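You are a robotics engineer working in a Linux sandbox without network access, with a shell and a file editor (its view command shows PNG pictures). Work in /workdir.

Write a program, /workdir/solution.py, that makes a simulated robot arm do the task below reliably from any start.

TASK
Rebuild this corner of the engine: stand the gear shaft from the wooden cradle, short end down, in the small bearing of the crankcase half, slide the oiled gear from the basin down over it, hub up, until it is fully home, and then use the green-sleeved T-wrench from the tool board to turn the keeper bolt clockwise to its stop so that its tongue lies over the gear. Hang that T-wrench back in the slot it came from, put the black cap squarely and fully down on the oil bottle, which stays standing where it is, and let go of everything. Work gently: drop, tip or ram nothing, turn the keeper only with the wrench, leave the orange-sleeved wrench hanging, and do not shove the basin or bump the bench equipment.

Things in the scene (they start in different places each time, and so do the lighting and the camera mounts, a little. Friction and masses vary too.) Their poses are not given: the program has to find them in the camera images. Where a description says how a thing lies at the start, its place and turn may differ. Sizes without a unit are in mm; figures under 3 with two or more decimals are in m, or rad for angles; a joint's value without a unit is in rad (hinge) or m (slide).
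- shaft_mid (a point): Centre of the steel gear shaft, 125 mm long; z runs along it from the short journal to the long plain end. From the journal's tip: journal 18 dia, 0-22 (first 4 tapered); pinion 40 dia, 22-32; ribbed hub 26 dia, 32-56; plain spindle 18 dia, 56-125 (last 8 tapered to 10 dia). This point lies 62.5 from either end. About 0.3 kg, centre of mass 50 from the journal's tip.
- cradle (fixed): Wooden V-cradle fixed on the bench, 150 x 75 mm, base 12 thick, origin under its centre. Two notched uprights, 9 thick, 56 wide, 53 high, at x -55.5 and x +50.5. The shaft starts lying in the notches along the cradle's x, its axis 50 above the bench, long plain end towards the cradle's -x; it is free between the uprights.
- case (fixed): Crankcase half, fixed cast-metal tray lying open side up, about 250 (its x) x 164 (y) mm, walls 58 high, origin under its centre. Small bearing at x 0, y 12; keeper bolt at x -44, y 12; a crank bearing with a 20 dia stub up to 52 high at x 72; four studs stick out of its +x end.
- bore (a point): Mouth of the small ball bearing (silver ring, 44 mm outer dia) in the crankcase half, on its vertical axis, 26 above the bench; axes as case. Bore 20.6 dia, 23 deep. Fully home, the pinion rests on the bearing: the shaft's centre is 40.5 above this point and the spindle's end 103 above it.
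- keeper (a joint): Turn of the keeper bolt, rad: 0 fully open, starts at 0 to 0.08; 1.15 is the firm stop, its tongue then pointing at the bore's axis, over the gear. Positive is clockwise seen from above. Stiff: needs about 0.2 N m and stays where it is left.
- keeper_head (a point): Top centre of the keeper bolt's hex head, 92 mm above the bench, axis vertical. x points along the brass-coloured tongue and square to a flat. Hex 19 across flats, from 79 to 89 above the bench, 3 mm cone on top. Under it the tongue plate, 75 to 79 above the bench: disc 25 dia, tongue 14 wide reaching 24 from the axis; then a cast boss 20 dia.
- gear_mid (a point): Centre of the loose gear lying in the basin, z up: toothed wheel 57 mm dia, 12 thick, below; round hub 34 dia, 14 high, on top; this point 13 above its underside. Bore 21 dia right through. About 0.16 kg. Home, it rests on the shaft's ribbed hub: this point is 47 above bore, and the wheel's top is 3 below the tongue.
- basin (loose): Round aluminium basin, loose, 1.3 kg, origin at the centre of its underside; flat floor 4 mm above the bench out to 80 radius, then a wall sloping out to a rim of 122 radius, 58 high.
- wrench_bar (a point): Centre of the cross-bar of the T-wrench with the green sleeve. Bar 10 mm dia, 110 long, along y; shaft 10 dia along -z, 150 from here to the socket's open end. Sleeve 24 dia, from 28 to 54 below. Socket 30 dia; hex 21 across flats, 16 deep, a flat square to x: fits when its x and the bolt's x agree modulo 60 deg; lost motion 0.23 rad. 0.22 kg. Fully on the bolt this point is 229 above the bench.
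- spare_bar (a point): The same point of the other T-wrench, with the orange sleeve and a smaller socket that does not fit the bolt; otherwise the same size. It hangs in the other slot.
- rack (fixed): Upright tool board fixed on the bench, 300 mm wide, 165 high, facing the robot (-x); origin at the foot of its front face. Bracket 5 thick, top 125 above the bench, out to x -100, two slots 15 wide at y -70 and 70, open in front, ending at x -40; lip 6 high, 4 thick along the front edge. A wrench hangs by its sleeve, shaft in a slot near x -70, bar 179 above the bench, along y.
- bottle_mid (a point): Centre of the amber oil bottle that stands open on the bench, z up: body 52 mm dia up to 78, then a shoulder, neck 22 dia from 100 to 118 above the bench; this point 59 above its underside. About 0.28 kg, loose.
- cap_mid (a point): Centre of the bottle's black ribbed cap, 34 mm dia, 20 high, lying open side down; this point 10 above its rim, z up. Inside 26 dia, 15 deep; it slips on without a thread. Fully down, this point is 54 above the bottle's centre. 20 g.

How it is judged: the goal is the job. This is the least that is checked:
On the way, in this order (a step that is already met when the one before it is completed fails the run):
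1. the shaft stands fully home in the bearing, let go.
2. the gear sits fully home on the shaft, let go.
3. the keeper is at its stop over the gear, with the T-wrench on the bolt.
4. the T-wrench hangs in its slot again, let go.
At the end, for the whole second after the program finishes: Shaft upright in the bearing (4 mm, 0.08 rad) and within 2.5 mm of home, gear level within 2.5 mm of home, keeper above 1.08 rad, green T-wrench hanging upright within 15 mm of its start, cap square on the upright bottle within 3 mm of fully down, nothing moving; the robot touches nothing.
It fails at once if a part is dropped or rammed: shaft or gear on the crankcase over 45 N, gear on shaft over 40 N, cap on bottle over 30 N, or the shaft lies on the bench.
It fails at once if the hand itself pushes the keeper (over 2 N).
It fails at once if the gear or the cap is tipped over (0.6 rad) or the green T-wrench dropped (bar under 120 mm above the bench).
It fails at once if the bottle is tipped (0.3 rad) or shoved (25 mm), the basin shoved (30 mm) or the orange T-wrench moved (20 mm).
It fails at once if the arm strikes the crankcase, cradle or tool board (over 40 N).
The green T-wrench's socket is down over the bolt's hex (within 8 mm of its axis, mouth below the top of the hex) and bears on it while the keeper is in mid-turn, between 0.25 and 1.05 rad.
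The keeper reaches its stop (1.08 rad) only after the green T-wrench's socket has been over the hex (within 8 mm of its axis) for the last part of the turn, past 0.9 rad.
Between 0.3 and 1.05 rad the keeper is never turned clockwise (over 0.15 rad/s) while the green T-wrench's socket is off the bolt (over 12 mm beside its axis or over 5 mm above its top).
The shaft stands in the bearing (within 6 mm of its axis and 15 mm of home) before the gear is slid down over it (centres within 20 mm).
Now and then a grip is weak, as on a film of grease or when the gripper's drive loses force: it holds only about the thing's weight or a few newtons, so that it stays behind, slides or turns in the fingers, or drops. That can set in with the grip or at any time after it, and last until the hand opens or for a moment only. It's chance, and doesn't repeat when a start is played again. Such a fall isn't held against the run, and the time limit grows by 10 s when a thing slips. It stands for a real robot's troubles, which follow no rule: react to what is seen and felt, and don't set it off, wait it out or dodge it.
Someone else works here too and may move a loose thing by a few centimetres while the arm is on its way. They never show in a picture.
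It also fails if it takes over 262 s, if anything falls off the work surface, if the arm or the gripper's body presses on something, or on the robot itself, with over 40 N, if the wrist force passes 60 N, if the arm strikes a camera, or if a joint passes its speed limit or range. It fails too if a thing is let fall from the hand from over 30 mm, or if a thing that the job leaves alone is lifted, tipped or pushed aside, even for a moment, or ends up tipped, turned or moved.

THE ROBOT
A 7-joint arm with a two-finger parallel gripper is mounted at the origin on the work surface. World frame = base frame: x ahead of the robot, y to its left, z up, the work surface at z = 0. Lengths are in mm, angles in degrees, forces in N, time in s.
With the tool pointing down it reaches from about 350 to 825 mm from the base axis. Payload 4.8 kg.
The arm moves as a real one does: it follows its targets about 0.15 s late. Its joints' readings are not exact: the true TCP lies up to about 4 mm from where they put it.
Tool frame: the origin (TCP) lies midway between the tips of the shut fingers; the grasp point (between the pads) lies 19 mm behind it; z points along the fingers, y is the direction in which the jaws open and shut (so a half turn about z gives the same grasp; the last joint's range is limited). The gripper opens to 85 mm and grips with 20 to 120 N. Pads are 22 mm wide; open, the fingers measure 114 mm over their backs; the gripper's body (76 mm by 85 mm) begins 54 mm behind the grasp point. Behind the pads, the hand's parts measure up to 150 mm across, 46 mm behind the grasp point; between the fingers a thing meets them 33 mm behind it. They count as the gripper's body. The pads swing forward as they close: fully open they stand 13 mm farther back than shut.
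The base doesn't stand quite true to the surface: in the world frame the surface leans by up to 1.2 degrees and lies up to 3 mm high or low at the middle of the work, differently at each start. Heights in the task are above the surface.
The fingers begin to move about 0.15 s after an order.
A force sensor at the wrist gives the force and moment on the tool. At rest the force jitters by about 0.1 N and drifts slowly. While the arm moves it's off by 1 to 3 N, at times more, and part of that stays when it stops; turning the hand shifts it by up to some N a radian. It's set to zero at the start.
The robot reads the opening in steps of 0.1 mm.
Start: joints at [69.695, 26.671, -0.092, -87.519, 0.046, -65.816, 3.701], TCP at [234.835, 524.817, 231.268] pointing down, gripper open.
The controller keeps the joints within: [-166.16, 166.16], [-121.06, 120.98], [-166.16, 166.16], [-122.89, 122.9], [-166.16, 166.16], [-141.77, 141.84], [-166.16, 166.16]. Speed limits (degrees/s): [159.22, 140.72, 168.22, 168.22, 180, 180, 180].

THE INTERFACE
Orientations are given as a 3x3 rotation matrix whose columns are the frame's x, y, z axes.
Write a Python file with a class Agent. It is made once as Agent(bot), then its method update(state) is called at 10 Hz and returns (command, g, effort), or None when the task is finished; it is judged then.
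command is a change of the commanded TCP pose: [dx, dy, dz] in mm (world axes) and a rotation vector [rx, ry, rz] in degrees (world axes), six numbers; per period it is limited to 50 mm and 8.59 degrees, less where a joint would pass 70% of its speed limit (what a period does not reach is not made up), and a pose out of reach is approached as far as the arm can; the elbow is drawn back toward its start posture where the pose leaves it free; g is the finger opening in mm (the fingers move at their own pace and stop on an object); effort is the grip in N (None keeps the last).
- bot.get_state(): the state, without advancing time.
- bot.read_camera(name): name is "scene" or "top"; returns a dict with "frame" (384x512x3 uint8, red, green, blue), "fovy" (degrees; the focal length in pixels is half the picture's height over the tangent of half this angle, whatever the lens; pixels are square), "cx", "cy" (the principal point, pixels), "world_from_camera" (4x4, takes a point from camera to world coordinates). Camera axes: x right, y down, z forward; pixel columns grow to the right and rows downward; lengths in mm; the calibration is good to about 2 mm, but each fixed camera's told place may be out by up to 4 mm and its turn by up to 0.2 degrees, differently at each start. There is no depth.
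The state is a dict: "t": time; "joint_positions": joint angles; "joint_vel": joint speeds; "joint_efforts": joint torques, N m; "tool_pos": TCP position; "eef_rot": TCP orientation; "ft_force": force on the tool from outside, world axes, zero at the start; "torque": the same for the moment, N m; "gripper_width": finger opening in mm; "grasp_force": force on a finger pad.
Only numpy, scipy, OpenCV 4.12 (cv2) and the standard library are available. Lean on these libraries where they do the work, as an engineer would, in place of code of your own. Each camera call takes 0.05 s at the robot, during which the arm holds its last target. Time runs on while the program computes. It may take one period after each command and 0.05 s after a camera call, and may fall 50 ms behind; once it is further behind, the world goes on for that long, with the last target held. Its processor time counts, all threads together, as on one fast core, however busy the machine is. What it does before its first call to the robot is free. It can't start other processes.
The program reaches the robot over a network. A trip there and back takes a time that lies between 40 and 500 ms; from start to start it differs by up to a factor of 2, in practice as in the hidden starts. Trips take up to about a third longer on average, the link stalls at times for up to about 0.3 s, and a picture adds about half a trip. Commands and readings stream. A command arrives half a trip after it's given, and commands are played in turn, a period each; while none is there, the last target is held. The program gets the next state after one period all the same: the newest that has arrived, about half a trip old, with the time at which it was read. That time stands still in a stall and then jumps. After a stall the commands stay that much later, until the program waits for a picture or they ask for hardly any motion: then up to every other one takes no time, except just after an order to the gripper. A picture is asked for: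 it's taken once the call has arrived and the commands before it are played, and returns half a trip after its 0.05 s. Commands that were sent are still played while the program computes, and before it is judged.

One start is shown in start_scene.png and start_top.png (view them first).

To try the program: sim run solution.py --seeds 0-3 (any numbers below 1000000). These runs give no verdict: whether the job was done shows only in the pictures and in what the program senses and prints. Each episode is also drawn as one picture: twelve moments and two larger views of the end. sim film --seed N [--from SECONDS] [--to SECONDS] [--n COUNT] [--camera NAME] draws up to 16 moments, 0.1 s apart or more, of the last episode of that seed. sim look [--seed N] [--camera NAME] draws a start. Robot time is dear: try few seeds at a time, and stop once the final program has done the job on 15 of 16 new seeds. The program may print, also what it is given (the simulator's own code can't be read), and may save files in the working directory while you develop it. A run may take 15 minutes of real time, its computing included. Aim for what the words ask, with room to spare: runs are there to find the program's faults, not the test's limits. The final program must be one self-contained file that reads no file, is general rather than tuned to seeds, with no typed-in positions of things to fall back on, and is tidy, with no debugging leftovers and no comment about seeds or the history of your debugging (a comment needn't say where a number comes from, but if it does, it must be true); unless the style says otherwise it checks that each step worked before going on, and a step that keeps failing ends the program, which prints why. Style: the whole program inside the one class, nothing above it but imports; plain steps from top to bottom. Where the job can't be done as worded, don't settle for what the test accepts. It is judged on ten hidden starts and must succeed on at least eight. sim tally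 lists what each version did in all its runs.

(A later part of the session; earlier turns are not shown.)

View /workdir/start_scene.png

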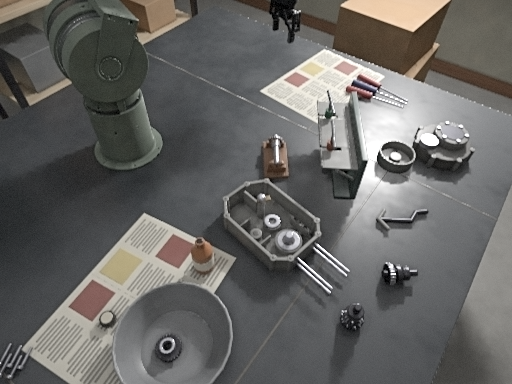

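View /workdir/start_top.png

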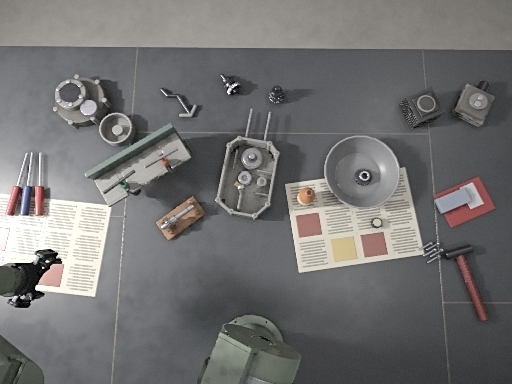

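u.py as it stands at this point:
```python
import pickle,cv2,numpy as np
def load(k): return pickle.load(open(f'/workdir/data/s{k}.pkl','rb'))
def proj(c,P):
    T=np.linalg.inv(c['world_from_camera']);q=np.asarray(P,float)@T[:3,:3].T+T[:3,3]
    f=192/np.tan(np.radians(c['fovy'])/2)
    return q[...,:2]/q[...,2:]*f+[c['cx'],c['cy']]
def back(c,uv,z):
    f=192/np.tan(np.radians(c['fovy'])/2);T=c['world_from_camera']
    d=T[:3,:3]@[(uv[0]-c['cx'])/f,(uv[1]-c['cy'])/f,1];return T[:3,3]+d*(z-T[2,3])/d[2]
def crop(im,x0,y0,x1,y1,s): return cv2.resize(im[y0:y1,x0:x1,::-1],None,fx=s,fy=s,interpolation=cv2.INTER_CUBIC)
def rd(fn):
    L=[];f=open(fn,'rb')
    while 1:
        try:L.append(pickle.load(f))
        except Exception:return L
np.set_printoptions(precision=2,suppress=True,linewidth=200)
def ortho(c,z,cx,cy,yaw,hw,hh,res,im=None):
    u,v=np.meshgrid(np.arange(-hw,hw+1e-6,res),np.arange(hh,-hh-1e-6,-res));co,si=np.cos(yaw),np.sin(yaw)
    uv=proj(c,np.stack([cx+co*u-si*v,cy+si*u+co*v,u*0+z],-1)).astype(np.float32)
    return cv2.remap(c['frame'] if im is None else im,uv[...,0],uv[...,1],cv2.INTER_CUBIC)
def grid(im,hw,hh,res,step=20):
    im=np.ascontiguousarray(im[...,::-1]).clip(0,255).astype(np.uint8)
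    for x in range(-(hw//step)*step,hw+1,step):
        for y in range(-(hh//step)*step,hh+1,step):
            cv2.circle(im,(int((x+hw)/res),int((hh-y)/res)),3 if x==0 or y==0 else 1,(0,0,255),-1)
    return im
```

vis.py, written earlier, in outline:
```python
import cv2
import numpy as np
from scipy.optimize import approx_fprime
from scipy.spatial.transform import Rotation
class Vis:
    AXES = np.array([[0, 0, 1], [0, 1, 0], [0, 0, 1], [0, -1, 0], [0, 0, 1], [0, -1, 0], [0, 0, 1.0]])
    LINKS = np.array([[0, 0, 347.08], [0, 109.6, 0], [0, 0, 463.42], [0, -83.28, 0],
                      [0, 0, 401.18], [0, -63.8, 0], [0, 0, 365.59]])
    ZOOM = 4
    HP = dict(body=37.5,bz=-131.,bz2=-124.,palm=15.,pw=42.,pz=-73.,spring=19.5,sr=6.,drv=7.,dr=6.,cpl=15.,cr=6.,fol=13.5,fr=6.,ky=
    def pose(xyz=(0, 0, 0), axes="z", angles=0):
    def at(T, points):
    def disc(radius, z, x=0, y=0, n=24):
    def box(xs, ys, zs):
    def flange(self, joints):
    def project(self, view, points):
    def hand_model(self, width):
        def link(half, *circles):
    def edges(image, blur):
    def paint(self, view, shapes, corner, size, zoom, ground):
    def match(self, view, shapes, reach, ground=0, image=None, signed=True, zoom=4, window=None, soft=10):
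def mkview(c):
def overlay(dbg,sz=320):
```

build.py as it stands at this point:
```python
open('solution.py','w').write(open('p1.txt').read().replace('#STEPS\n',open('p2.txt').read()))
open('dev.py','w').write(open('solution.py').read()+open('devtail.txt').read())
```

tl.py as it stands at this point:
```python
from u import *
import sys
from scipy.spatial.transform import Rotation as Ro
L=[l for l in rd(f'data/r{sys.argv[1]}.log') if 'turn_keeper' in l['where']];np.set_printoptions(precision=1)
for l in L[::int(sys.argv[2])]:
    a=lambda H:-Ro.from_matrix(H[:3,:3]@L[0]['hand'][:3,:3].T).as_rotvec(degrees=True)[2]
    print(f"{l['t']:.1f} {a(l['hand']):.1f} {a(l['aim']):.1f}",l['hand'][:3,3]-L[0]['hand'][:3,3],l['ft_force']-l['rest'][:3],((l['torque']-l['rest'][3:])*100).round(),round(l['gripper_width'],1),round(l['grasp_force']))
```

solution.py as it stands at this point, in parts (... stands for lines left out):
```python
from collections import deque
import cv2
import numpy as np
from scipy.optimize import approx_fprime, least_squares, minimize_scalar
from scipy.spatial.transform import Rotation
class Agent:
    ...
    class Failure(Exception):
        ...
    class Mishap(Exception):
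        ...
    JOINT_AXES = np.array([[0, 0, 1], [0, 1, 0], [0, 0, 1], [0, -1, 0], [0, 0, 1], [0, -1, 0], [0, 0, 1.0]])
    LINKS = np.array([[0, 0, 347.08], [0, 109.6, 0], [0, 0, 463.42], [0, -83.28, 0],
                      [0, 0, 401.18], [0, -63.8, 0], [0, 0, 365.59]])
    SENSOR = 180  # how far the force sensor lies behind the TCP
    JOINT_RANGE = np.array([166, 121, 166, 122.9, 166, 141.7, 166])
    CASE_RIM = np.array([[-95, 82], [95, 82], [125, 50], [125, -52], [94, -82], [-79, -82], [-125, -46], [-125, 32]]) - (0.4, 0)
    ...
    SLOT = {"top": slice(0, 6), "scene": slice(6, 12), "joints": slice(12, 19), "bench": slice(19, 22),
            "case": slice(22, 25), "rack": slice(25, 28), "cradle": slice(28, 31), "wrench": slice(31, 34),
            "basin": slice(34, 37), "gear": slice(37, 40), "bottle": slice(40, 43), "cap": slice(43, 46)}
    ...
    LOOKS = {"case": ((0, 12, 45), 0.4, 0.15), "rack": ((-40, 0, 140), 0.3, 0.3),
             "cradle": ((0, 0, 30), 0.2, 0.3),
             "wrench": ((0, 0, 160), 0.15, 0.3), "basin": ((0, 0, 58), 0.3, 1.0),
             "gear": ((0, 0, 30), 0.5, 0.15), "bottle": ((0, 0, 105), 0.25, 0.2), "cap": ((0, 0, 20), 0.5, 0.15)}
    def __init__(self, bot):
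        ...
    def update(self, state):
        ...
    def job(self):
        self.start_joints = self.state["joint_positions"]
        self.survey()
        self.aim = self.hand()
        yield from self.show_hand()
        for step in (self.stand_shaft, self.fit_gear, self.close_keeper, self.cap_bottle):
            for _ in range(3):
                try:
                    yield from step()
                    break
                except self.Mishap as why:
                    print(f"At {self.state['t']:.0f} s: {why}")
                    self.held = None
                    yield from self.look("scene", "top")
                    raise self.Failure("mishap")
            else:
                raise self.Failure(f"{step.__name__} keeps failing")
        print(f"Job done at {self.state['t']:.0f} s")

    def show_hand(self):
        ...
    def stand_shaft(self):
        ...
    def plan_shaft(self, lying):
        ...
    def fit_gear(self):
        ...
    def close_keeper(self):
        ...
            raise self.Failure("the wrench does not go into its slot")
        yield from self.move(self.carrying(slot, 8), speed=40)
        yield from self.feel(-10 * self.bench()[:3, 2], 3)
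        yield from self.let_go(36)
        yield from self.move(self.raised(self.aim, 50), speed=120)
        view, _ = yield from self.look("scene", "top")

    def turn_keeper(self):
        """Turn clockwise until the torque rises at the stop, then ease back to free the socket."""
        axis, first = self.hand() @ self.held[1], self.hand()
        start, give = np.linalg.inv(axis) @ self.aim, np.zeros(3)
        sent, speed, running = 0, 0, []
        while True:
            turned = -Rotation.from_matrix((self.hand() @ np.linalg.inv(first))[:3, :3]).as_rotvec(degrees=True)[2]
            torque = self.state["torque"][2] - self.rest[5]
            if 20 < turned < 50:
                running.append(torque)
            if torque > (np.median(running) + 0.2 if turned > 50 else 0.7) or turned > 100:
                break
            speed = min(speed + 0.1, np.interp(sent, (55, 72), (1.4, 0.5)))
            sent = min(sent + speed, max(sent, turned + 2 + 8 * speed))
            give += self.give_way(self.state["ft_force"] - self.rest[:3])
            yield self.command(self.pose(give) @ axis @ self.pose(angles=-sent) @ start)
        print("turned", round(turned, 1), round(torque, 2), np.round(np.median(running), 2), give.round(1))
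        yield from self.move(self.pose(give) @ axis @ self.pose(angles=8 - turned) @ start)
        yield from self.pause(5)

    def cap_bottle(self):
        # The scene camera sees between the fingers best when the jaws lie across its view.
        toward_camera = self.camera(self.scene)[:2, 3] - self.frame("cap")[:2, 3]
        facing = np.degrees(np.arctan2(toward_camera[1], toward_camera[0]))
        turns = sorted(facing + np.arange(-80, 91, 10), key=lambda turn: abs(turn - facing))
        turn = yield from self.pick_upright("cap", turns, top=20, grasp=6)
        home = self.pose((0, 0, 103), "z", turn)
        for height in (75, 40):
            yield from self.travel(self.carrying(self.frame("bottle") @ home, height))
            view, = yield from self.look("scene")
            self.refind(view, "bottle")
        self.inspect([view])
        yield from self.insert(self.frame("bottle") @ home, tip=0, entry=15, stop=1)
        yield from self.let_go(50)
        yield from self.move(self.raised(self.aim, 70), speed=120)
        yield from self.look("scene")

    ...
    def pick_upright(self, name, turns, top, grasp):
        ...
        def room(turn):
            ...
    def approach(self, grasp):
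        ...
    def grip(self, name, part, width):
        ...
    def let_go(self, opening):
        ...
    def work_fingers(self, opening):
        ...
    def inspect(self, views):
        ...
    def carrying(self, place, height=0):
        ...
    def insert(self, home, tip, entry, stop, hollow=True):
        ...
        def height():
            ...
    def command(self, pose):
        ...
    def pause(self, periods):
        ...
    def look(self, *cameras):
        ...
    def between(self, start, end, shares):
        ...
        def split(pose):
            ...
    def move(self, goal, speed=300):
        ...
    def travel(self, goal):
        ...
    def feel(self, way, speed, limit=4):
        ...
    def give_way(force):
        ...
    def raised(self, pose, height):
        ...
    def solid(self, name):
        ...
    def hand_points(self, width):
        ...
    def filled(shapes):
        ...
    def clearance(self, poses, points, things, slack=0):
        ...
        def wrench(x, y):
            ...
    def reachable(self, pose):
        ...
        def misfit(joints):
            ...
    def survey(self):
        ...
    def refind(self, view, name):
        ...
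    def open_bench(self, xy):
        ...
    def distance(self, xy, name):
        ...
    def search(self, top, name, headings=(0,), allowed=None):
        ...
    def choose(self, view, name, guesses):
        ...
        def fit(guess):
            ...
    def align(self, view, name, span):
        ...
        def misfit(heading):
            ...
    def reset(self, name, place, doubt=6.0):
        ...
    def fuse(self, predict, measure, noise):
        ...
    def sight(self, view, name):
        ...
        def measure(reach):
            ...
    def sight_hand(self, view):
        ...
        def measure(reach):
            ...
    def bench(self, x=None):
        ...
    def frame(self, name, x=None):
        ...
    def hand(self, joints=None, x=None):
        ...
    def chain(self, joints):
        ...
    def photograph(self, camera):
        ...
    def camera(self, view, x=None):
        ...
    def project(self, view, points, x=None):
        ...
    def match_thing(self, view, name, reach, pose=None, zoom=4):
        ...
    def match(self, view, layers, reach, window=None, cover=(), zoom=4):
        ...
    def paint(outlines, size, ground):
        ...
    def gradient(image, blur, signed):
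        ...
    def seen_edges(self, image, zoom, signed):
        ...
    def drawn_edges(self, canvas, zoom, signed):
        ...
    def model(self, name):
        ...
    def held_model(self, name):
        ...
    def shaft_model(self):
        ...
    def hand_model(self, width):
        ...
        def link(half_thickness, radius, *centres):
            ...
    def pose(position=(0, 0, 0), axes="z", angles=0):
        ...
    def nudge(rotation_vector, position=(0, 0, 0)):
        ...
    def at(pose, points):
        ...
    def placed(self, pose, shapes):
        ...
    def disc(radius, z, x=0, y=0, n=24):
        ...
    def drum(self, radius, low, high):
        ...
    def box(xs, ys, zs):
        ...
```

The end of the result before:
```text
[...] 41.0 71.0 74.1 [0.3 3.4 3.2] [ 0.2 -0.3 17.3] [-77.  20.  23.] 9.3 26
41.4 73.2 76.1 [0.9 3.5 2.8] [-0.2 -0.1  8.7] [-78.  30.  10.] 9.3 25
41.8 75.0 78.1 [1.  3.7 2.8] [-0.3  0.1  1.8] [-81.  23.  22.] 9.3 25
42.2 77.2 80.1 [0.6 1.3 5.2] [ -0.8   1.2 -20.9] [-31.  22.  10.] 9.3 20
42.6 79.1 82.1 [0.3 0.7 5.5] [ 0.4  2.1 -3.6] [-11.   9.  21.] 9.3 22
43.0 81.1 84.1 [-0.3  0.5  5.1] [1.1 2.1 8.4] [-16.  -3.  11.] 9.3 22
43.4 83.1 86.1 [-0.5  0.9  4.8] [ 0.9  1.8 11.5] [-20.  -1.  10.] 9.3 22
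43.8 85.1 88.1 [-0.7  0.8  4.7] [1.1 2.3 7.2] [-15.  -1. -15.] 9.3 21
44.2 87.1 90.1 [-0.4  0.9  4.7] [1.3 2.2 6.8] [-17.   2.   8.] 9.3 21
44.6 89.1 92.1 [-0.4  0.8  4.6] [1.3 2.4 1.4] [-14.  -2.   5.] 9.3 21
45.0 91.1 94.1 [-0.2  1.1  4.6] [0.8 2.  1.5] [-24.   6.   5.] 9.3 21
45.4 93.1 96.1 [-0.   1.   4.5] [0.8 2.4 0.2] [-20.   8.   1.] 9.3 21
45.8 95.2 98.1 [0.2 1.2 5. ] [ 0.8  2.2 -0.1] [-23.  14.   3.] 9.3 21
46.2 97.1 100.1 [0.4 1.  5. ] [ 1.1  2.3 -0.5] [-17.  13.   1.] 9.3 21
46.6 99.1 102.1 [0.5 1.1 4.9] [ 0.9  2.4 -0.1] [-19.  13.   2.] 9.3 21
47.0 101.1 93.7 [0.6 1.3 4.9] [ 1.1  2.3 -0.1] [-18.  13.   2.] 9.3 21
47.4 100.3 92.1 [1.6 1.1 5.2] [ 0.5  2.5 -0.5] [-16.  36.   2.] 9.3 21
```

```bash
cd /workdir; cat > kp.py <<'E'
from u import *
import sys
from solution import Agent
from vis import sheet
A=Agent(None);ims=[]
for tag in sys.argv[1:]:
  P=rd(f'data/r{tag}.pics')
  for p in [P[0],P[1],[q for q in P if q['n']=='top'][-1],[q for q in P if q['n']=='scene'][-1]]:
    c=p['c'];A.x=P[-1]['x'];v=dict(camera=p['n'],pose=c['world_from_camera'],centre=(c['cx'],c['cy']),focal=192/np.tan(np.radians(c['fovy']/2)))
    a,b=np.meshgrid(np.arange(-84,30,.3),np.arange(57,-33,-.3));uv=A.project(v,A.at(A.frame('case'),np.stack([a,b,a*0+79],-1))).astype(np.float32)
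    im=cv2.remap(c['frame'][...,::-1],uv,None,cv2.INTER_CUBIC).copy();cv2.line(im,(133,150),(280,150),(255,0,0));ims.append(im)
sheet(ims,'pics/a.png',4)
E
python3 kp.py 29037 31467 32301 28429
```

View /workdir/pics/a.png

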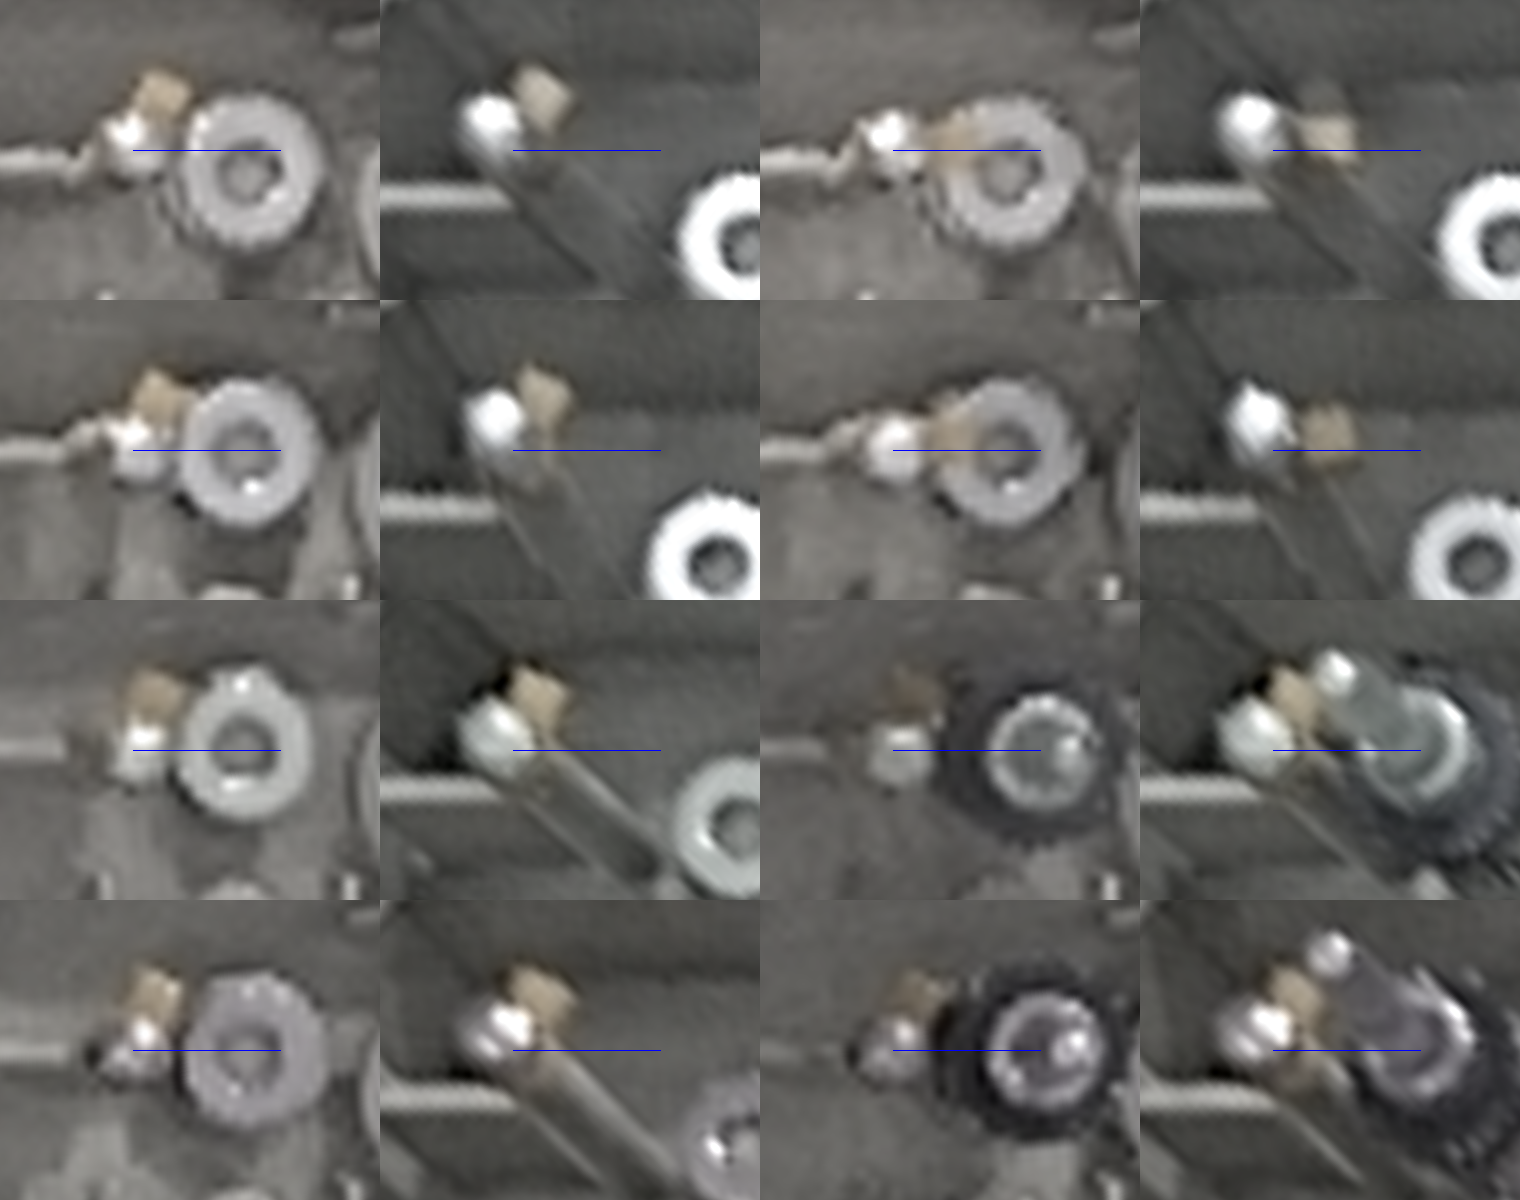

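```bash
cd /workdir; python3 - <<'E'
s=open('p2.txt').read()
s=s.replace('''            speed = min(speed + 0.1, np.interp(sent, (55, 72), (1.4, 0.5)))''','''            speed = min(speed + 0.1, 1.0)''')
s=s.replace('''            give += self.give_way(self.state["ft_force"] - self.rest[:3])
            yield self.command(self.pose(give) @ axis @ self.pose(angles=-sent) @ start)''','''            give += self.give_way((self.state["ft_force"] - self.rest[:3]) * (0.5, 0.5, 0.12))
            yield self.command(self.pose(give) @ axis @ self.pose(angles=-sent) @ start)''')
open('p2.txt','w').write(s)
E
python3 build.py; sed 's/for step in (self.stand_shaft, self.fit_gear, self.close_keeper, self.cap_bottle)/for step in (self.close_keeper,)/' dev.py > dev2.py; sim run dev2.py --seeds 5,13;  python3 tl.py 28429 4; echo; python3 tl.py 32301 4;python3 kp.py  32301 28429
```

View /workdir/pics/a.png

```text
seed 5: ran (66.43 s, 1.77 s of it while the program computed)
  peaks (forces smoothed over 0.04 s; joint_speed as a share of its limit): {'wrist_N': 26.11, 'joint_speed': 0.3}
  printed:
    tag 28429
    wrench width 9.3 20 [-2.000e-01  1.000e-01 -1.593e+02] 0.2 [ 0.1  0.  -2.2]
      inspect wrench scene [([0.57, 0.18], 0.27)]
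      inspect wrench scene [([0.31, -0.19], 0.31)]
    insert False [ 0.6 -0.4 -1.2] [-0.7 -0.9 10.6]
    turned 100.1 -0.05 0.17 [0. 0. 0.]
      inspect wrench scene [([0.59, 0.59], 0.26)]
    Job done at 65 s
seed 13: ran (67.37 s, 1.24 s of it while the program computed)
  peaks (forces smoothed over 0.04 s; joint_speed as a share of its limit): {'wrist_N': 30.51, 'joint_speed': 0.3}
  printed:
    tag 32301
    wrench width 9.3 21 [  -0.2    0.2 -158.5] 0.1 [-1.2  1.1  1.8]
      inspect wrench scene [([0.24, -0.34], 0.31)]
      inspect wrench scene [([0.35, -0.11], 0.33)]
    insert False [-1.1  0.7 10.4] [-0.   0.2  0.1]
       contact [-4.4 -9.7  0. ] [0.01 0.07 0.  ]
    insert False [ 0.3 -0.7 -0.6] [-0.1  0.6 20.1]
    turned 100.0 0.12 0.18 [0.3 0.  0.7]
      inspect wrench scene [([0.18, 0.08], 0.28)]
    Job done at 66 s
seed 5 drawn, picture: /workdir/pics/film_31_5.png
seed 13 drawn, picture: /workdir/pics/film_31_13.png
2 run
33.2 -0.0 0.1 [0. 0. 0.] [-0.7 -0.9 10.6] [-11.  14.   0.] 9.3 21
33.6 0.0 1.5 [ 0.   0.2 -0. ] [-0.8 -1.2 12.4] [-19.  15.  -0.] 9.3 21
33.9 0.6 4.5 [ 0.   0.2 -0. ] [-0.7 -1.1 12.7] [-13.  18.   5.] 9.3 21
34.5 2.9 8.5 [ 0.   0.1 -0. ] [-0.7 -0.4 11.1] [-1. 16.  3.] 9.3 21
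34.8 6.3 12.5 [-2.3 -1.6  0.5] [ 1.5  0.4 -0.9] [ 26. -39.  -1.] 9.3 20
35.2 10.4 16.5 [-0.6 -0.2  1.9] [ 0.  -0.5 -0.5] [-16.   1.  -1.] 9.3 20
35.6 14.4 20.5 [-0.3  0.   2.3] [-0.4 -0.8 -0.9] [-23.   8.   7.] 9.3 20
36.0 18.6 24.5 [-0.1  0.1  2.3] [ 0.2 -0.5 -1.1] [-24.   3.  18.] 9.3 21
36.4 22.6 28.5 [-0.4  0.1  2.3] [ 0.5 -1.1 -0.9] [-27.  -6.  17.] 9.3 21
36.8 26.6 32.5 [-0.3  0.2  2.3] [ 0.1 -1.3 -0.6] [-27.  -4.  19.] 9.3 21
37.2 30.1 36.5 [-0.2  0.2  2.3] [ 0.3 -1.4 -0.3] [-31.  -1.  18.] 9.3 21
37.6 34.3 40.5 [-0.4  0.3  2.4] [ 0.7 -1.6 -0.1] [-32. -10.  17.] 9.3 21
38.0 38.1 44.5 [-0.3  0.3  2.3] [ 0.4 -1.5 -0.1] [-35.  -6.  16.] 9.3 21
38.4 42.0 48.5 [-0.1  0.3  2.3] [ 0.5 -1.9  0.1] [-39.  -2.  16.] 9.3 21
38.9 46.1 52.5 [-0.3  0.3  2.3] [ 0.5 -2.  -0.3] [-37.  -9.  16.] 9.3 21
39.2 50.1 56.5 [-0.2  0.4  2.3] [ 0.5 -2.2  0.6] [-42.  -3.  17.] 9.3 21
39.6 54.1 60.5 [-0.4  0.4  2.3] [ 0.9 -1.9  0. ] [-44. -10.  16.] 9.3 21
40.0 58.0 64.5 [-0.2  0.4  2.3] [ 0.4 -2.4  0.5] [-46.  -3.  15.] 9.3 21
40.4 61.9 68.5 [-0.2  0.5  2.3] [ 0.7 -2.5  0.4] [-44.  -9.  15.] 9.3 21
40.9 66.1 72.5 [-0.2  0.5  2.3] [ 0.6 -2.9  0.7] [-50.  -4.  14.] 9.3 21
41.2 69.7 76.5 [-0.1  0.5  2.4] [ 0.7 -2.2  0.1] [-43.  -9.  13.] 9.3 21
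41.6 74.0 80.5 [-0.1  0.6  2.3] [ 0.5 -2.6  0.2] [-51.  -2.  14.] 9.3 21
42.0 77.9 84.5 [-0.2  0.6  2.3] [ 0.7 -2.8 -0.1] [-49. -12.  14.] 9.3 21
42.5 82.1 88.5 [-0.   0.6  2.3] [ 0.5 -3.1 -0.1] [-55.   1.  14.] 9.3 21
42.9 86.1 92.5 [-0.1  0.7  2.3] [ 0.5 -2.9  0. ] [-49.  -8.  22.] 9.3 22
43.2 89.7 96.5 [0.1 0.7 2.3] [ 0.5 -2.6  0.5] [-50.  -2.  29.] 9.3 23
43.6 94.0 100.5 [-0.   0.7  2.3] [ 0.3 -3.  -0.8] [-49.   3.  -9.] 9.3 20
44.0 98.0 104.5 [0.2 0.6 2.3] [-0.3 -2.7  0.2] [-45.  12.   8.] 9.3 21
44.4 102.0 96.8 [-0.   0.9  2.3] [ 0.1 -2.9 -1. ] [-50.   0.  -8.] 9.3 20
44.9 104.4 92.1 [-0.1  1.   2.2] [ 0.5 -3.4  1.9] [-51.   6. -23.] 9.3 21

38.0 -0.0 0.1 [0. 0. 0.] [-0.1  0.6 20.1] [11.  6.  0.] 9.3 22
38.5 -0.0 1.5 [0. 0. 0.] [-0.   0.5 20.1] [11.  7.  0.] 9.3 22
38.9 0.6 4.5 [-0. -0.  0.] [ 0.1  0.3 20.1] [ 6.  6. 12.] 9.3 22
39.2 3.2 8.5 [-0.9 -1.4  0.2] [ 0.7  1.1 11.7] [ 28. -18.   2.] 9.3 22
39.7 7.1 12.5 [-2.2 -1.5 -0.2] [ 1.9  1.6 28.5] [ 37. -37.   9.] 9.3 23
40.0 11.0 16.5 [-2.4 -1.5 -0.3] [ 1.7  1.2 29.6] [ 31. -25.   9.] 9.3 24
40.5 15.1 20.5 [-2.3 -1.5 -0.3] [ 1.7  0.8 28.6] [ 22. -23.  15.] 9.3 24
40.9 19.0 24.5 [-2.1 -1.5 -0.2] [ 1.7  1.1 27.9] [ 23. -17.  18.] 9.3 24
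41.2 22.9 28.5 [-2.  -1.4 -0.3] [ 1.2  0.8 27.7] [ 20. -13.  19.] 9.3 24
41.6 27.0 32.5 [-2.2 -1.4 -0.2] [ 1.6  0.7 26.5] [ 14. -20.  18.] 9.3 24
42.0 31.0 36.5 [-2.1 -1.4 -0.2] [ 1.8  0.7 26.6] [ 11. -16.  18.] 9.3 24
42.4 34.8 40.5 [-2.3 -1.3 -0.2] [ 2.3  0.4 26.3] [  8. -23.  18.] 9.3 24
42.8 38.9 44.5 [-2.2 -1.3 -0.2] [ 2.   0.4 25.7] [  5. -19.  17.] 9.3 24
43.2 42.9 48.5 [-2.4 -1.2 -0.2] [ 2.3  0.5 25.2] [  4. -26.  18.] 9.3 24
43.7 47.1 52.5 [-2.2 -1.2 -0.2] [ 2.1  0.2 24.8] [  0. -20.  17.] 9.3 24
44.0 50.8 56.5 [-2.4 -1.1 -0.2] [ 2.6 -0.  23.8] [ -2. -28.  16.] 9.3 24
44.5 55.0 60.5 [-2.3 -1.1 -0.2] [ 2.6 -0.4 23.9] [ -3. -20.  17.] 9.3 24
44.9 59.0 64.5 [-2.4 -1.  -0.2] [ 2.4  0.2 23.3] [ -5. -29.  17.] 9.3 24
45.2 63.0 68.5 [-2.3 -1.  -0.2] [ 2.5 -0.5 23.3] [ -8. -22.  17.] 9.3 24
45.6 67.0 72.5 [-2.3 -1.  -0.2] [ 2.9 -0.  23.3] [ -3. -30.  16.] 9.3 24
46.0 71.0 76.5 [-2.3 -1.  -0.2] [ 2.8 -0.5 22.7] [-11. -21.  15.] 9.3 24
46.5 75.0 80.5 [-2.2 -0.9 -0.2] [ 2.7 -0.5 22.7] [ -8. -27.  15.] 9.3 24
46.9 79.1 84.5 [-2.2 -0.9 -0.2] [ 2.7 -0.8 22.3] [-15. -20.  15.] 9.3 24
47.2 83.0 88.5 [-2.1 -0.9 -0.1] [ 2.8 -0.8 22.2] [-12. -23.  20.] 9.3 24
47.7 87.0 92.5 [-2.2 -0.8 -0.2] [ 3.  -1.2 21.5] [-17. -20.  28.] 9.3 26
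48.0 90.9 96.5 [-2.1 -0.9 -0.2] [ 2.7 -1.6 21. ] [-22. -12.  35.] 9.3 27
48.5 95.0 100.5 [-2.4 -0.9 -0.3] [ 2.7 -0.9 21.5] [ -7. -20.  -6.] 9.3 23
48.9 99.0 104.5 [-2.3 -1.  -0.3] [ 3.1 -0.9 19.8] [-15. -26.  -1.] 9.3 23
49.2 102.9 93.3 [-2.3 -0.6 -0.3] [ 3.  -1.7 19.7] [-27. -21.   1.] 9.3 23
49.6 98.6 92.0 [ 0.2  2.3 -1.1] [-1.7 -3.3 27.6] [-66.  90. -26.] 9.3 27
```

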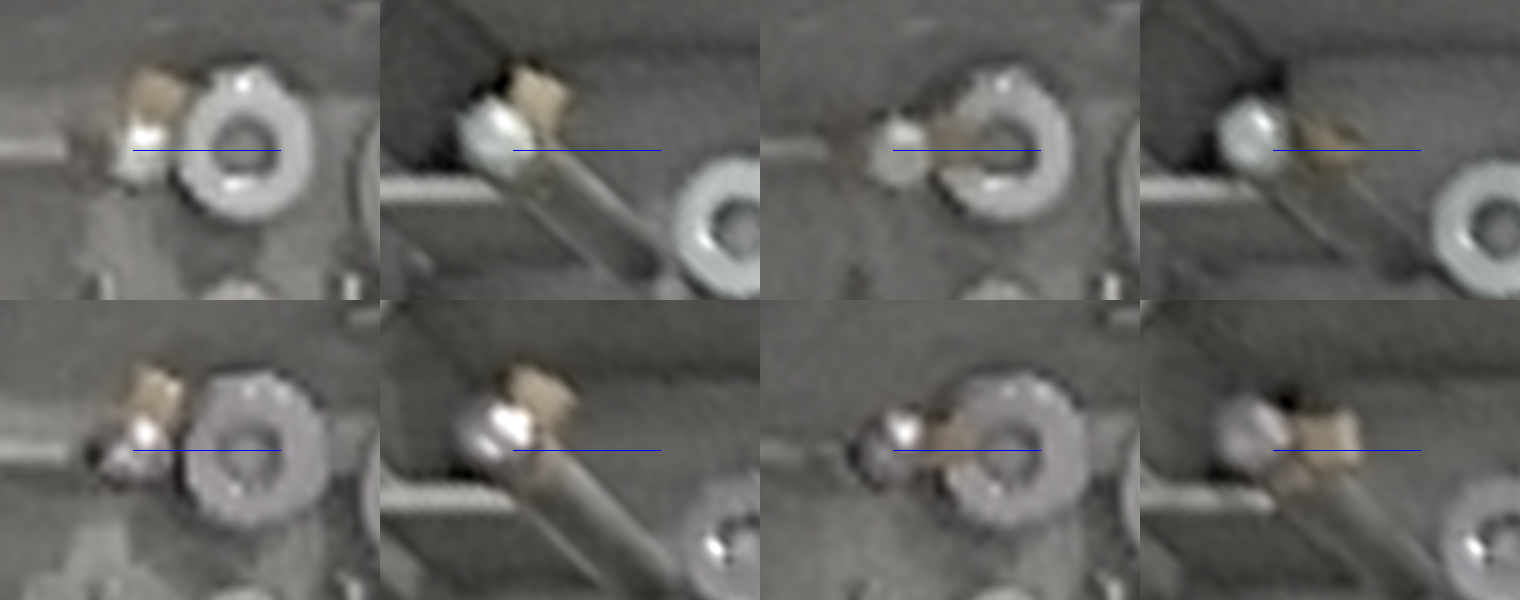

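```bash
cd /workdir; python3 - <<'E'
s=open('p2.txt').read()
i=s.index('    def turn_keeper');j=s.index('    def cap_bottle')
s=s[:i]+'''    def turn_keeper(self):
        """Turn clockwise until the torque rises above what the bolt's friction takes: that is the stop.

        The socket cams over the hex a few degrees later, and sooner if it rides up, so the turn is
        slow and the socket is kept down.
        """
        first = self.hand()
        axis = first @ self.held[1]
        start, give = np.linalg.inv(axis) @ self.aim, np.zeros(3)
        sent, running, stopped = 0, [], False
        while sent < 150 and not stopped:
            turned = -Rotation.from_matrix((self.hand() @ np.linalg.inv(first))[:3, :3]).as_rotvec(degrees=True)[2]
            force, torque = self.loads[-1][:3] - self.rest[:3], np.mean(list(self.loads)[-2:], 0)[5] - self.rest[5]
            if torque > 0.7:
                raise self.Failure("the keeper jams")
            if torque > 0.09:
                running.append(torque)
            stopped = turned > 68 and len(running) > 20 and torque > np.median(running[-45:-5]) + 0.05
            sent = min(sent + 0.6, max(sent, turned + 5.5))
            rise = self.hand()[2, 3] - first[2, 3] - 0.3
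            give += self.give_way(force * (0.5, 0.5, 0.25)) - (0, 0, 0.06 * max(0, rise) * (force[2] < 4))
            yield self.command(self.pose(give) @ axis @ self.pose(angles=2 - turned if stopped else -sent) @ start)
        yield from self.pause(8)
        left = self.loads[-1][5] - self.rest[5]
        print("turned", round(turned, 1), round(torque, 2), np.round(np.median(running[-45:-5]), 2), give.round(1), round(left, 2))
        # Into the socket's lost motion, so that it lifts off without dragging the keeper.
        yield from self.move(self.pose(give) @ axis @ self.pose(angles=-turned + (7 if left > -0.04 else -10)) @ start)
        return stopped

'''+s[j:]
open('p2.txt','w').write(s)
E
python3 build.py; (sim run dev.py --seeds 0,8,5,13 > o1.txt 2>&1); cat o1.txt | grep -v drawn
cat > t10.py <<'E'
from u import *
import sys
from solution import Agent
from vis import sheet,overlay
A=Agent(None);ims=[]
class B:
    def read_camera(s,n): return s.p['c']
    def get_state(s): return s.p['st']
A.bot=B()
def draw(v,shapes,sz=200):
    uv=A.project(v,np.vstack([p for p,_ in shapes]));c=(uv.min(0)+uv.max(0))/2;k=sz/((uv.max(0)-uv.min(0)).max()+10)
    im=cv2.warpAffine(v['grey'],np.c_[np.eye(2)/k,c-sz/2/k],(sz,sz),flags=cv2.INTER_CUBIC|cv2.WARP_INVERSE_MAP)
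    return overlay((im,A.paint([((A.project(v,p)-c)*k+sz/2,s) for p,s in shapes],(sz,sz),-7)),sz)
for tag in sys.argv[1:]:
  P=rd(f'data/r{tag}.pics')
  for p,q in zip(P,P[1:]):
    if not p['held'] or 'work_f' in p['where']: continue
    A.bot.p=p;v=A.photograph(p['n']);A.x=q['x'];n=p['held'][0];H=A.hand();T=H@p['held'][1]
    sh=A.placed(H,A.hand_model(v['width']));hs=A.match(v,[('grey',True,sh)],2,window=np.vstack([a for a,_ in sh[:-2]]+[A.at(H,A.disc(38,160))]))
    M={'cap':[(A.disc(14,20),1)],'gear':[(A.disc(17,30),1),(A.disc(10.5,30),-1)],'shaft':[(A.disc(5.5,125),1)],'wrench':A.solid('wrench')}[n]
    r=A.match(v,[('grey',n!='wrench',A.placed(T,M))],2.5,zoom=6)
    print(tag,n,p['n'],round(p['st']['t']),'hand',hs[0],round(hs[1],2),'part',r[0],round(r[1],2))
    if n in('cap','gear','shaft'): ims.append(draw(v,A.placed(T,M)))
sheet(ims,'pics/a.png',9)
E
python3 t10.py 29037 31467 32301 28429 | sort -s -k2,3
```

View /workdir/pics/a.png

```text
seed 0: ran (113.58 s, 1.81 s of it while the program computed)
  peaks (forces smoothed over 0.04 s; joint_speed as a share of its limit): {'wrist_N': 27.84, 'joint_speed': 0.45}
  printed:
    tag 29037
    shaft width 17.2 22 [ 66.7  -0.2 -39.4] -52.0 [-3.5 -5.6  2.1]
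      inspect shaft scene [([-0.87, -0.09], 0.47)]
      inspect shaft top [([0.22, -0.02], 0.51)]
    insert False [-1.7  2.3  2.9] [8.1 3.4 0.2]
    gear width 31.9 22 [ -0.4  -0.1 -21.9] 0.1 [-0.1  0.1 -1.7]
      inspect gear scene [([0.28, -0.26], 0.69)]
    insert True [-0.  -0.5  1.3] [ 0.1 -0.1 -0.1]
    wrench width 9.3 20 [  -1.1    0.9 -157.8] 0.4 [ 0.1 -0.2 -2.4]
      inspect wrench scene [([0.25, -1.03], 0.42)]
      inspect wrench scene [([-0.56, -1.55], 0.2)]
    insert False [ 1.2 -0.6 -1.5] [-1.5 -0.7 16.6]
    turned 86.2 0.24 0.17 [-0.1 -0.3 -1.4] -0.15
    At 111 s: the wrench slipped out of the fingers
    Stopped at 111 s: mishap
seed 8: ran (119.59 s, 1.88 s of it while the program computed)
  peaks (forces smoothed over 0.04 s; joint_speed as a share of its limit): {'wrist_N': 33.63, 'joint_speed': 0.51}; upsets: ['cap was moved 16 mm at 40.0 s']
  printed:
    tag 31467
    shaft width 17.1 21 [ 65.8  -0.8 -38.5] -51.9 [-5.3  1.   3.6]
      inspect shaft scene [([0.78, -2.57], 0.47)]
      inspect shaft top [([0.43, 0.25], 0.5)]
    insert False [-0.3 -0.1 -0.2] [-0.3  5.4  9. ]
    gear width 31.8 21 [ -0.7   0.1 -22.9] 0.2 [-0.1 -0.3 -1.8]
      inspect gear scene [([1.07, -0.2], 0.45)]
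    insert True [-0.4 -0.   2. ] [-0.1 -1.9  2.6]
    wrench width 9.3 20 [  -0.8    1.2 -158.4] 0.2 [-0.   0.1 -2.2]
      inspect wrench scene [([0.17, -1.46], 0.37)]
      inspect wrench scene [([0.37, -1.51], 0.32)]
    insert False [ 0.6 -0.3  9.4] [-0.3 -0.4 -0. ]
       contact [ -5.1 -10.3   0.1] [-0.03  0.07  0.  ]
    insert True [-0.1 -1.3 -1.8] [-1.7 -0.6 22.5]
    turned 92.4 0.26 0.2 [-0.4  1.   0.8] -0.03
    At 117 s: the wrench slipped out of the fingers
    Stopped at 117 s: mishap
seed 5: ran (117.71 s, 1.94 s of it while the program computed)
  peaks (forces smoothed over 0.04 s; joint_speed as a share of its limit): {'wrist_N': 33.86, 'joint_speed': 0.68}
  printed:
    tag 28429
    shaft width 17.6 21 [ 72.1  -0.5 -30.3] -59.0 [-7.8 -3.  16.1]
      inspect shaft scene [([0.4, 0.91], 0.57)]
      inspect shaft top [([-0.22, -0.23], 0.49)]
    insert False [-0.8 -0.2  1.8] [-5.  -1.7 11.3]
       see bottle scene [ 1.97 -1.24] 0.09 False
    gear width 33.1 20 [ -0.5  -0.1 -22.3] 0.2 [ 0.1  0.  -1.4]
      inspect gear scene [([0.39, 0.24], 0.64)]
    insert True [-0.6 -0.1  1.8] [-1.7 -0.9  1.4]
    wrench width 9.3 21 [-8.000e-01  1.000e-01 -1.584e+02] 0.3 [ 0.1  0.2 -2.5]
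      inspect wrench scene [([0.49, 0.46], 0.25)]
      inspect wrench scene [([0.88, -1.51], 0.3)]
    insert True [ 0.6 -0.3 -2.4] [-0.2 -0.1  0. ]
    turned 84.5 0.24 0.15 [ 0.  -0.2  0.9] -0.25
    At 115 s: the wrench slipped out of the fingers
    Stopped at 115 s: mishap
seed 13: ran (160.25 s, 2.33 s of it while the program computed)
  peaks (forces smoothed over 0.04 s; joint_speed as a share of its limit): {'wrist_N': 33.38, 'joint_speed': 0.69}; upsets: ['cap was moved 32 mm at 18.6 s']
  printed:
    tag 32301
    shaft width 17.2 19 [ 77.3  -0.4 -21.7] -65.9 [-3.5 -2.8  0.8]
      inspect shaft scene [([-0.1, 1.03], 0.6)]
      inspect shaft top [([0.16, -0.07], 0.58)]
    insert False [-0.5  0.5  1.1] [-1.5  0.7  6. ]
       see bottle scene [ 1.13 -2.08] 0.07 False
    gear width 31.6 26 [  0.1   0.  -22.4] 0.1 [-0.1 -0.1 -1.8]
      inspect gear scene [([0.21, 0.26], 0.65)]
    insert True [-0.4 -0.2  1.8] [-0.7 -1.5  0.8]
    wrench width 9.3 20 [  -1.     0.8 -158.2] 0.3 [-0.1  0.  -2.2]
      inspect wrench scene [([0.34, -1.18], 0.29)]
      inspect wrench scene [([0.38, -0.62], 0.28)]
    insert True [ 0.4 -0.7 -2.3] [ 0.1  0.1 13.3]
    turned 85.4 0.21 0.16 [0.2 0.7 2.8] -0.07
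      inspect wrench scene [([0.13, -1.6], 0.27)]
    The cap has moved
       see bottle scene [-0.06 -0.49] 0.07 False
       see bottle scene [ 0.13 -0.17] 0.07 False
    cap width 32.7 20 [-0.7  0.1 -8.3] 0.2 [ 0.1  0.1 -0.1]
      inspect cap scene [([0.16, -0.69], 0.76)]
    insert True [0.  0.4 2.2] [ 0.2 -0.1  0. ]
    Job done at 159 s
4 run
32301 cap scene 145 hand [ 0.06 -0.29] 0.67 part [ 0.35 -0.64] 0.8
32301 cap scene 147 hand [ 0.07 -0.12] 0.7 part [ 0.25 -0.51] 0.8
32301 cap scene 148 hand [ 0.09 -0.18] 0.68 part [ 0.39 -0.22] 0.76
29037 gear scene 48 hand [ 0.22 -0.34] 0.65 part [ 0.29 -0.24] 0.73
29037 gear scene 49 hand [ 0.1  -0.03] 0.66 part [0.3  0.04] 0.75
31467 gear scene 49 hand [ 0.35 -0.54] 0.67 part [ 1.33 -0.12] 0.45
31467 gear scene 51 hand [ 0.44 -0.39] 0.65 part [1.3  0.51] 0.5
32301 gear scene 50 hand [ 0.02 -0.13] 0.69 part [0.19 0.37] 0.69
32301 gear scene 51 hand [ 0.23 -0.22] 0.7 part [0.35 0.25] 0.61
28429 gear scene 50 hand [ 0.39 -0.27] 0.65 part [0.41 0.35] 0.68
28429 gear scene 51 hand [ 0.35 -0.39] 0.65 part [0.65 0.44] 0.67
29037 shaft scene 20 hand [-0.59  0.65] 0.68 part [-0.38  0.29] 0.65
29037 shaft scene 21 hand [-0.4   0.44] 0.65 part [-0.09  0.25] 0.75
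31467 shaft scene 20 hand [0.05 0.18] 0.74 part [ 0.83 -2.5 ] 0.71
31467 shaft scene 22 hand [-0.29  0.15] 0.68 part [-0.58  0.29] 0.82
32301 shaft scene 20 hand [-0.33 -0.04] 0.57 part [-0.09  1.17] 0.91
32301 shaft scene 22 hand [ 0.02 -0.24] 0.52 part [0.62 0.86] 0.93
28429 shaft scene 19 hand [-0.23  0.83] 0.57 part [0.64 1.42] 0.85
28429 shaft scene 21 hand [-0.09 -0.05] 0.54 part [0.3  0.72] 0.82
29037 shaft top 20 hand [-0.03 -0.14] 0.6 part [-0.12 -0.15] 0.88
31467 shaft top 20 hand [0.06 0.07] 0.57 part [ 0.26 -0.03] 0.86
32301 shaft top 20 hand [-0.05 -0.2 ] 0.53 part [-0.11 -0.38] 0.89
28429 shaft top 20 hand [-0.08 -0.09] 0.53 part [-0.65 -0.33] 0.82
29037 wrench scene 79 hand [ 0.19 -0.07] 0.78 part [ 0.22 -0.88] 0.67
29037 wrench scene 83 hand [-0.47 -0.19] 0.73 part [-0.4  -1.37] 0.34
29037 wrench scene 85 hand [-0.04  0.28] 0.77 part [ 0.   -0.87] 0.32
31467 wrench scene 80 hand [-0.07  0.07] 0.71 part [ 0.01 -0.85] 0.65
31467 wrench scene 83 hand [-0.03 -0.03] 0.64 part [ 0.43 -1.46] 0.47
31467 wrench scene 85 hand [0.18 0.1 ] 0.77 part [ 0.46 -0.79] 0.39
32301 wrench scene 80 hand [0.09 0.08] 0.76 part [ 0.45 -0.71] 0.46
32301 wrench scene 83 hand [-0.08 -0.57] 0.6 part [ 0.29 -0.52] 0.35
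32301 wrench scene 85 hand [-0.13 -0.32] 0.63 part [ 0.05 -0.57] 0.3
32301 wrench scene 118 hand [0.01 0.07] 0.76 part [ 0.16 -1.1 ] 0.45
28429 wrench scene 80 hand [ 0.24 -0.03] 0.8 part [0.29 0.17] 0.34
28429 wrench scene 84 hand [ 0.02 -0.39] 0.65 part [ 0.7  -1.72] 0.3
28429 wrench scene 86 hand [-0.34 -0.68] 0.64 part [ 0.46 -1.33] 0.39
```

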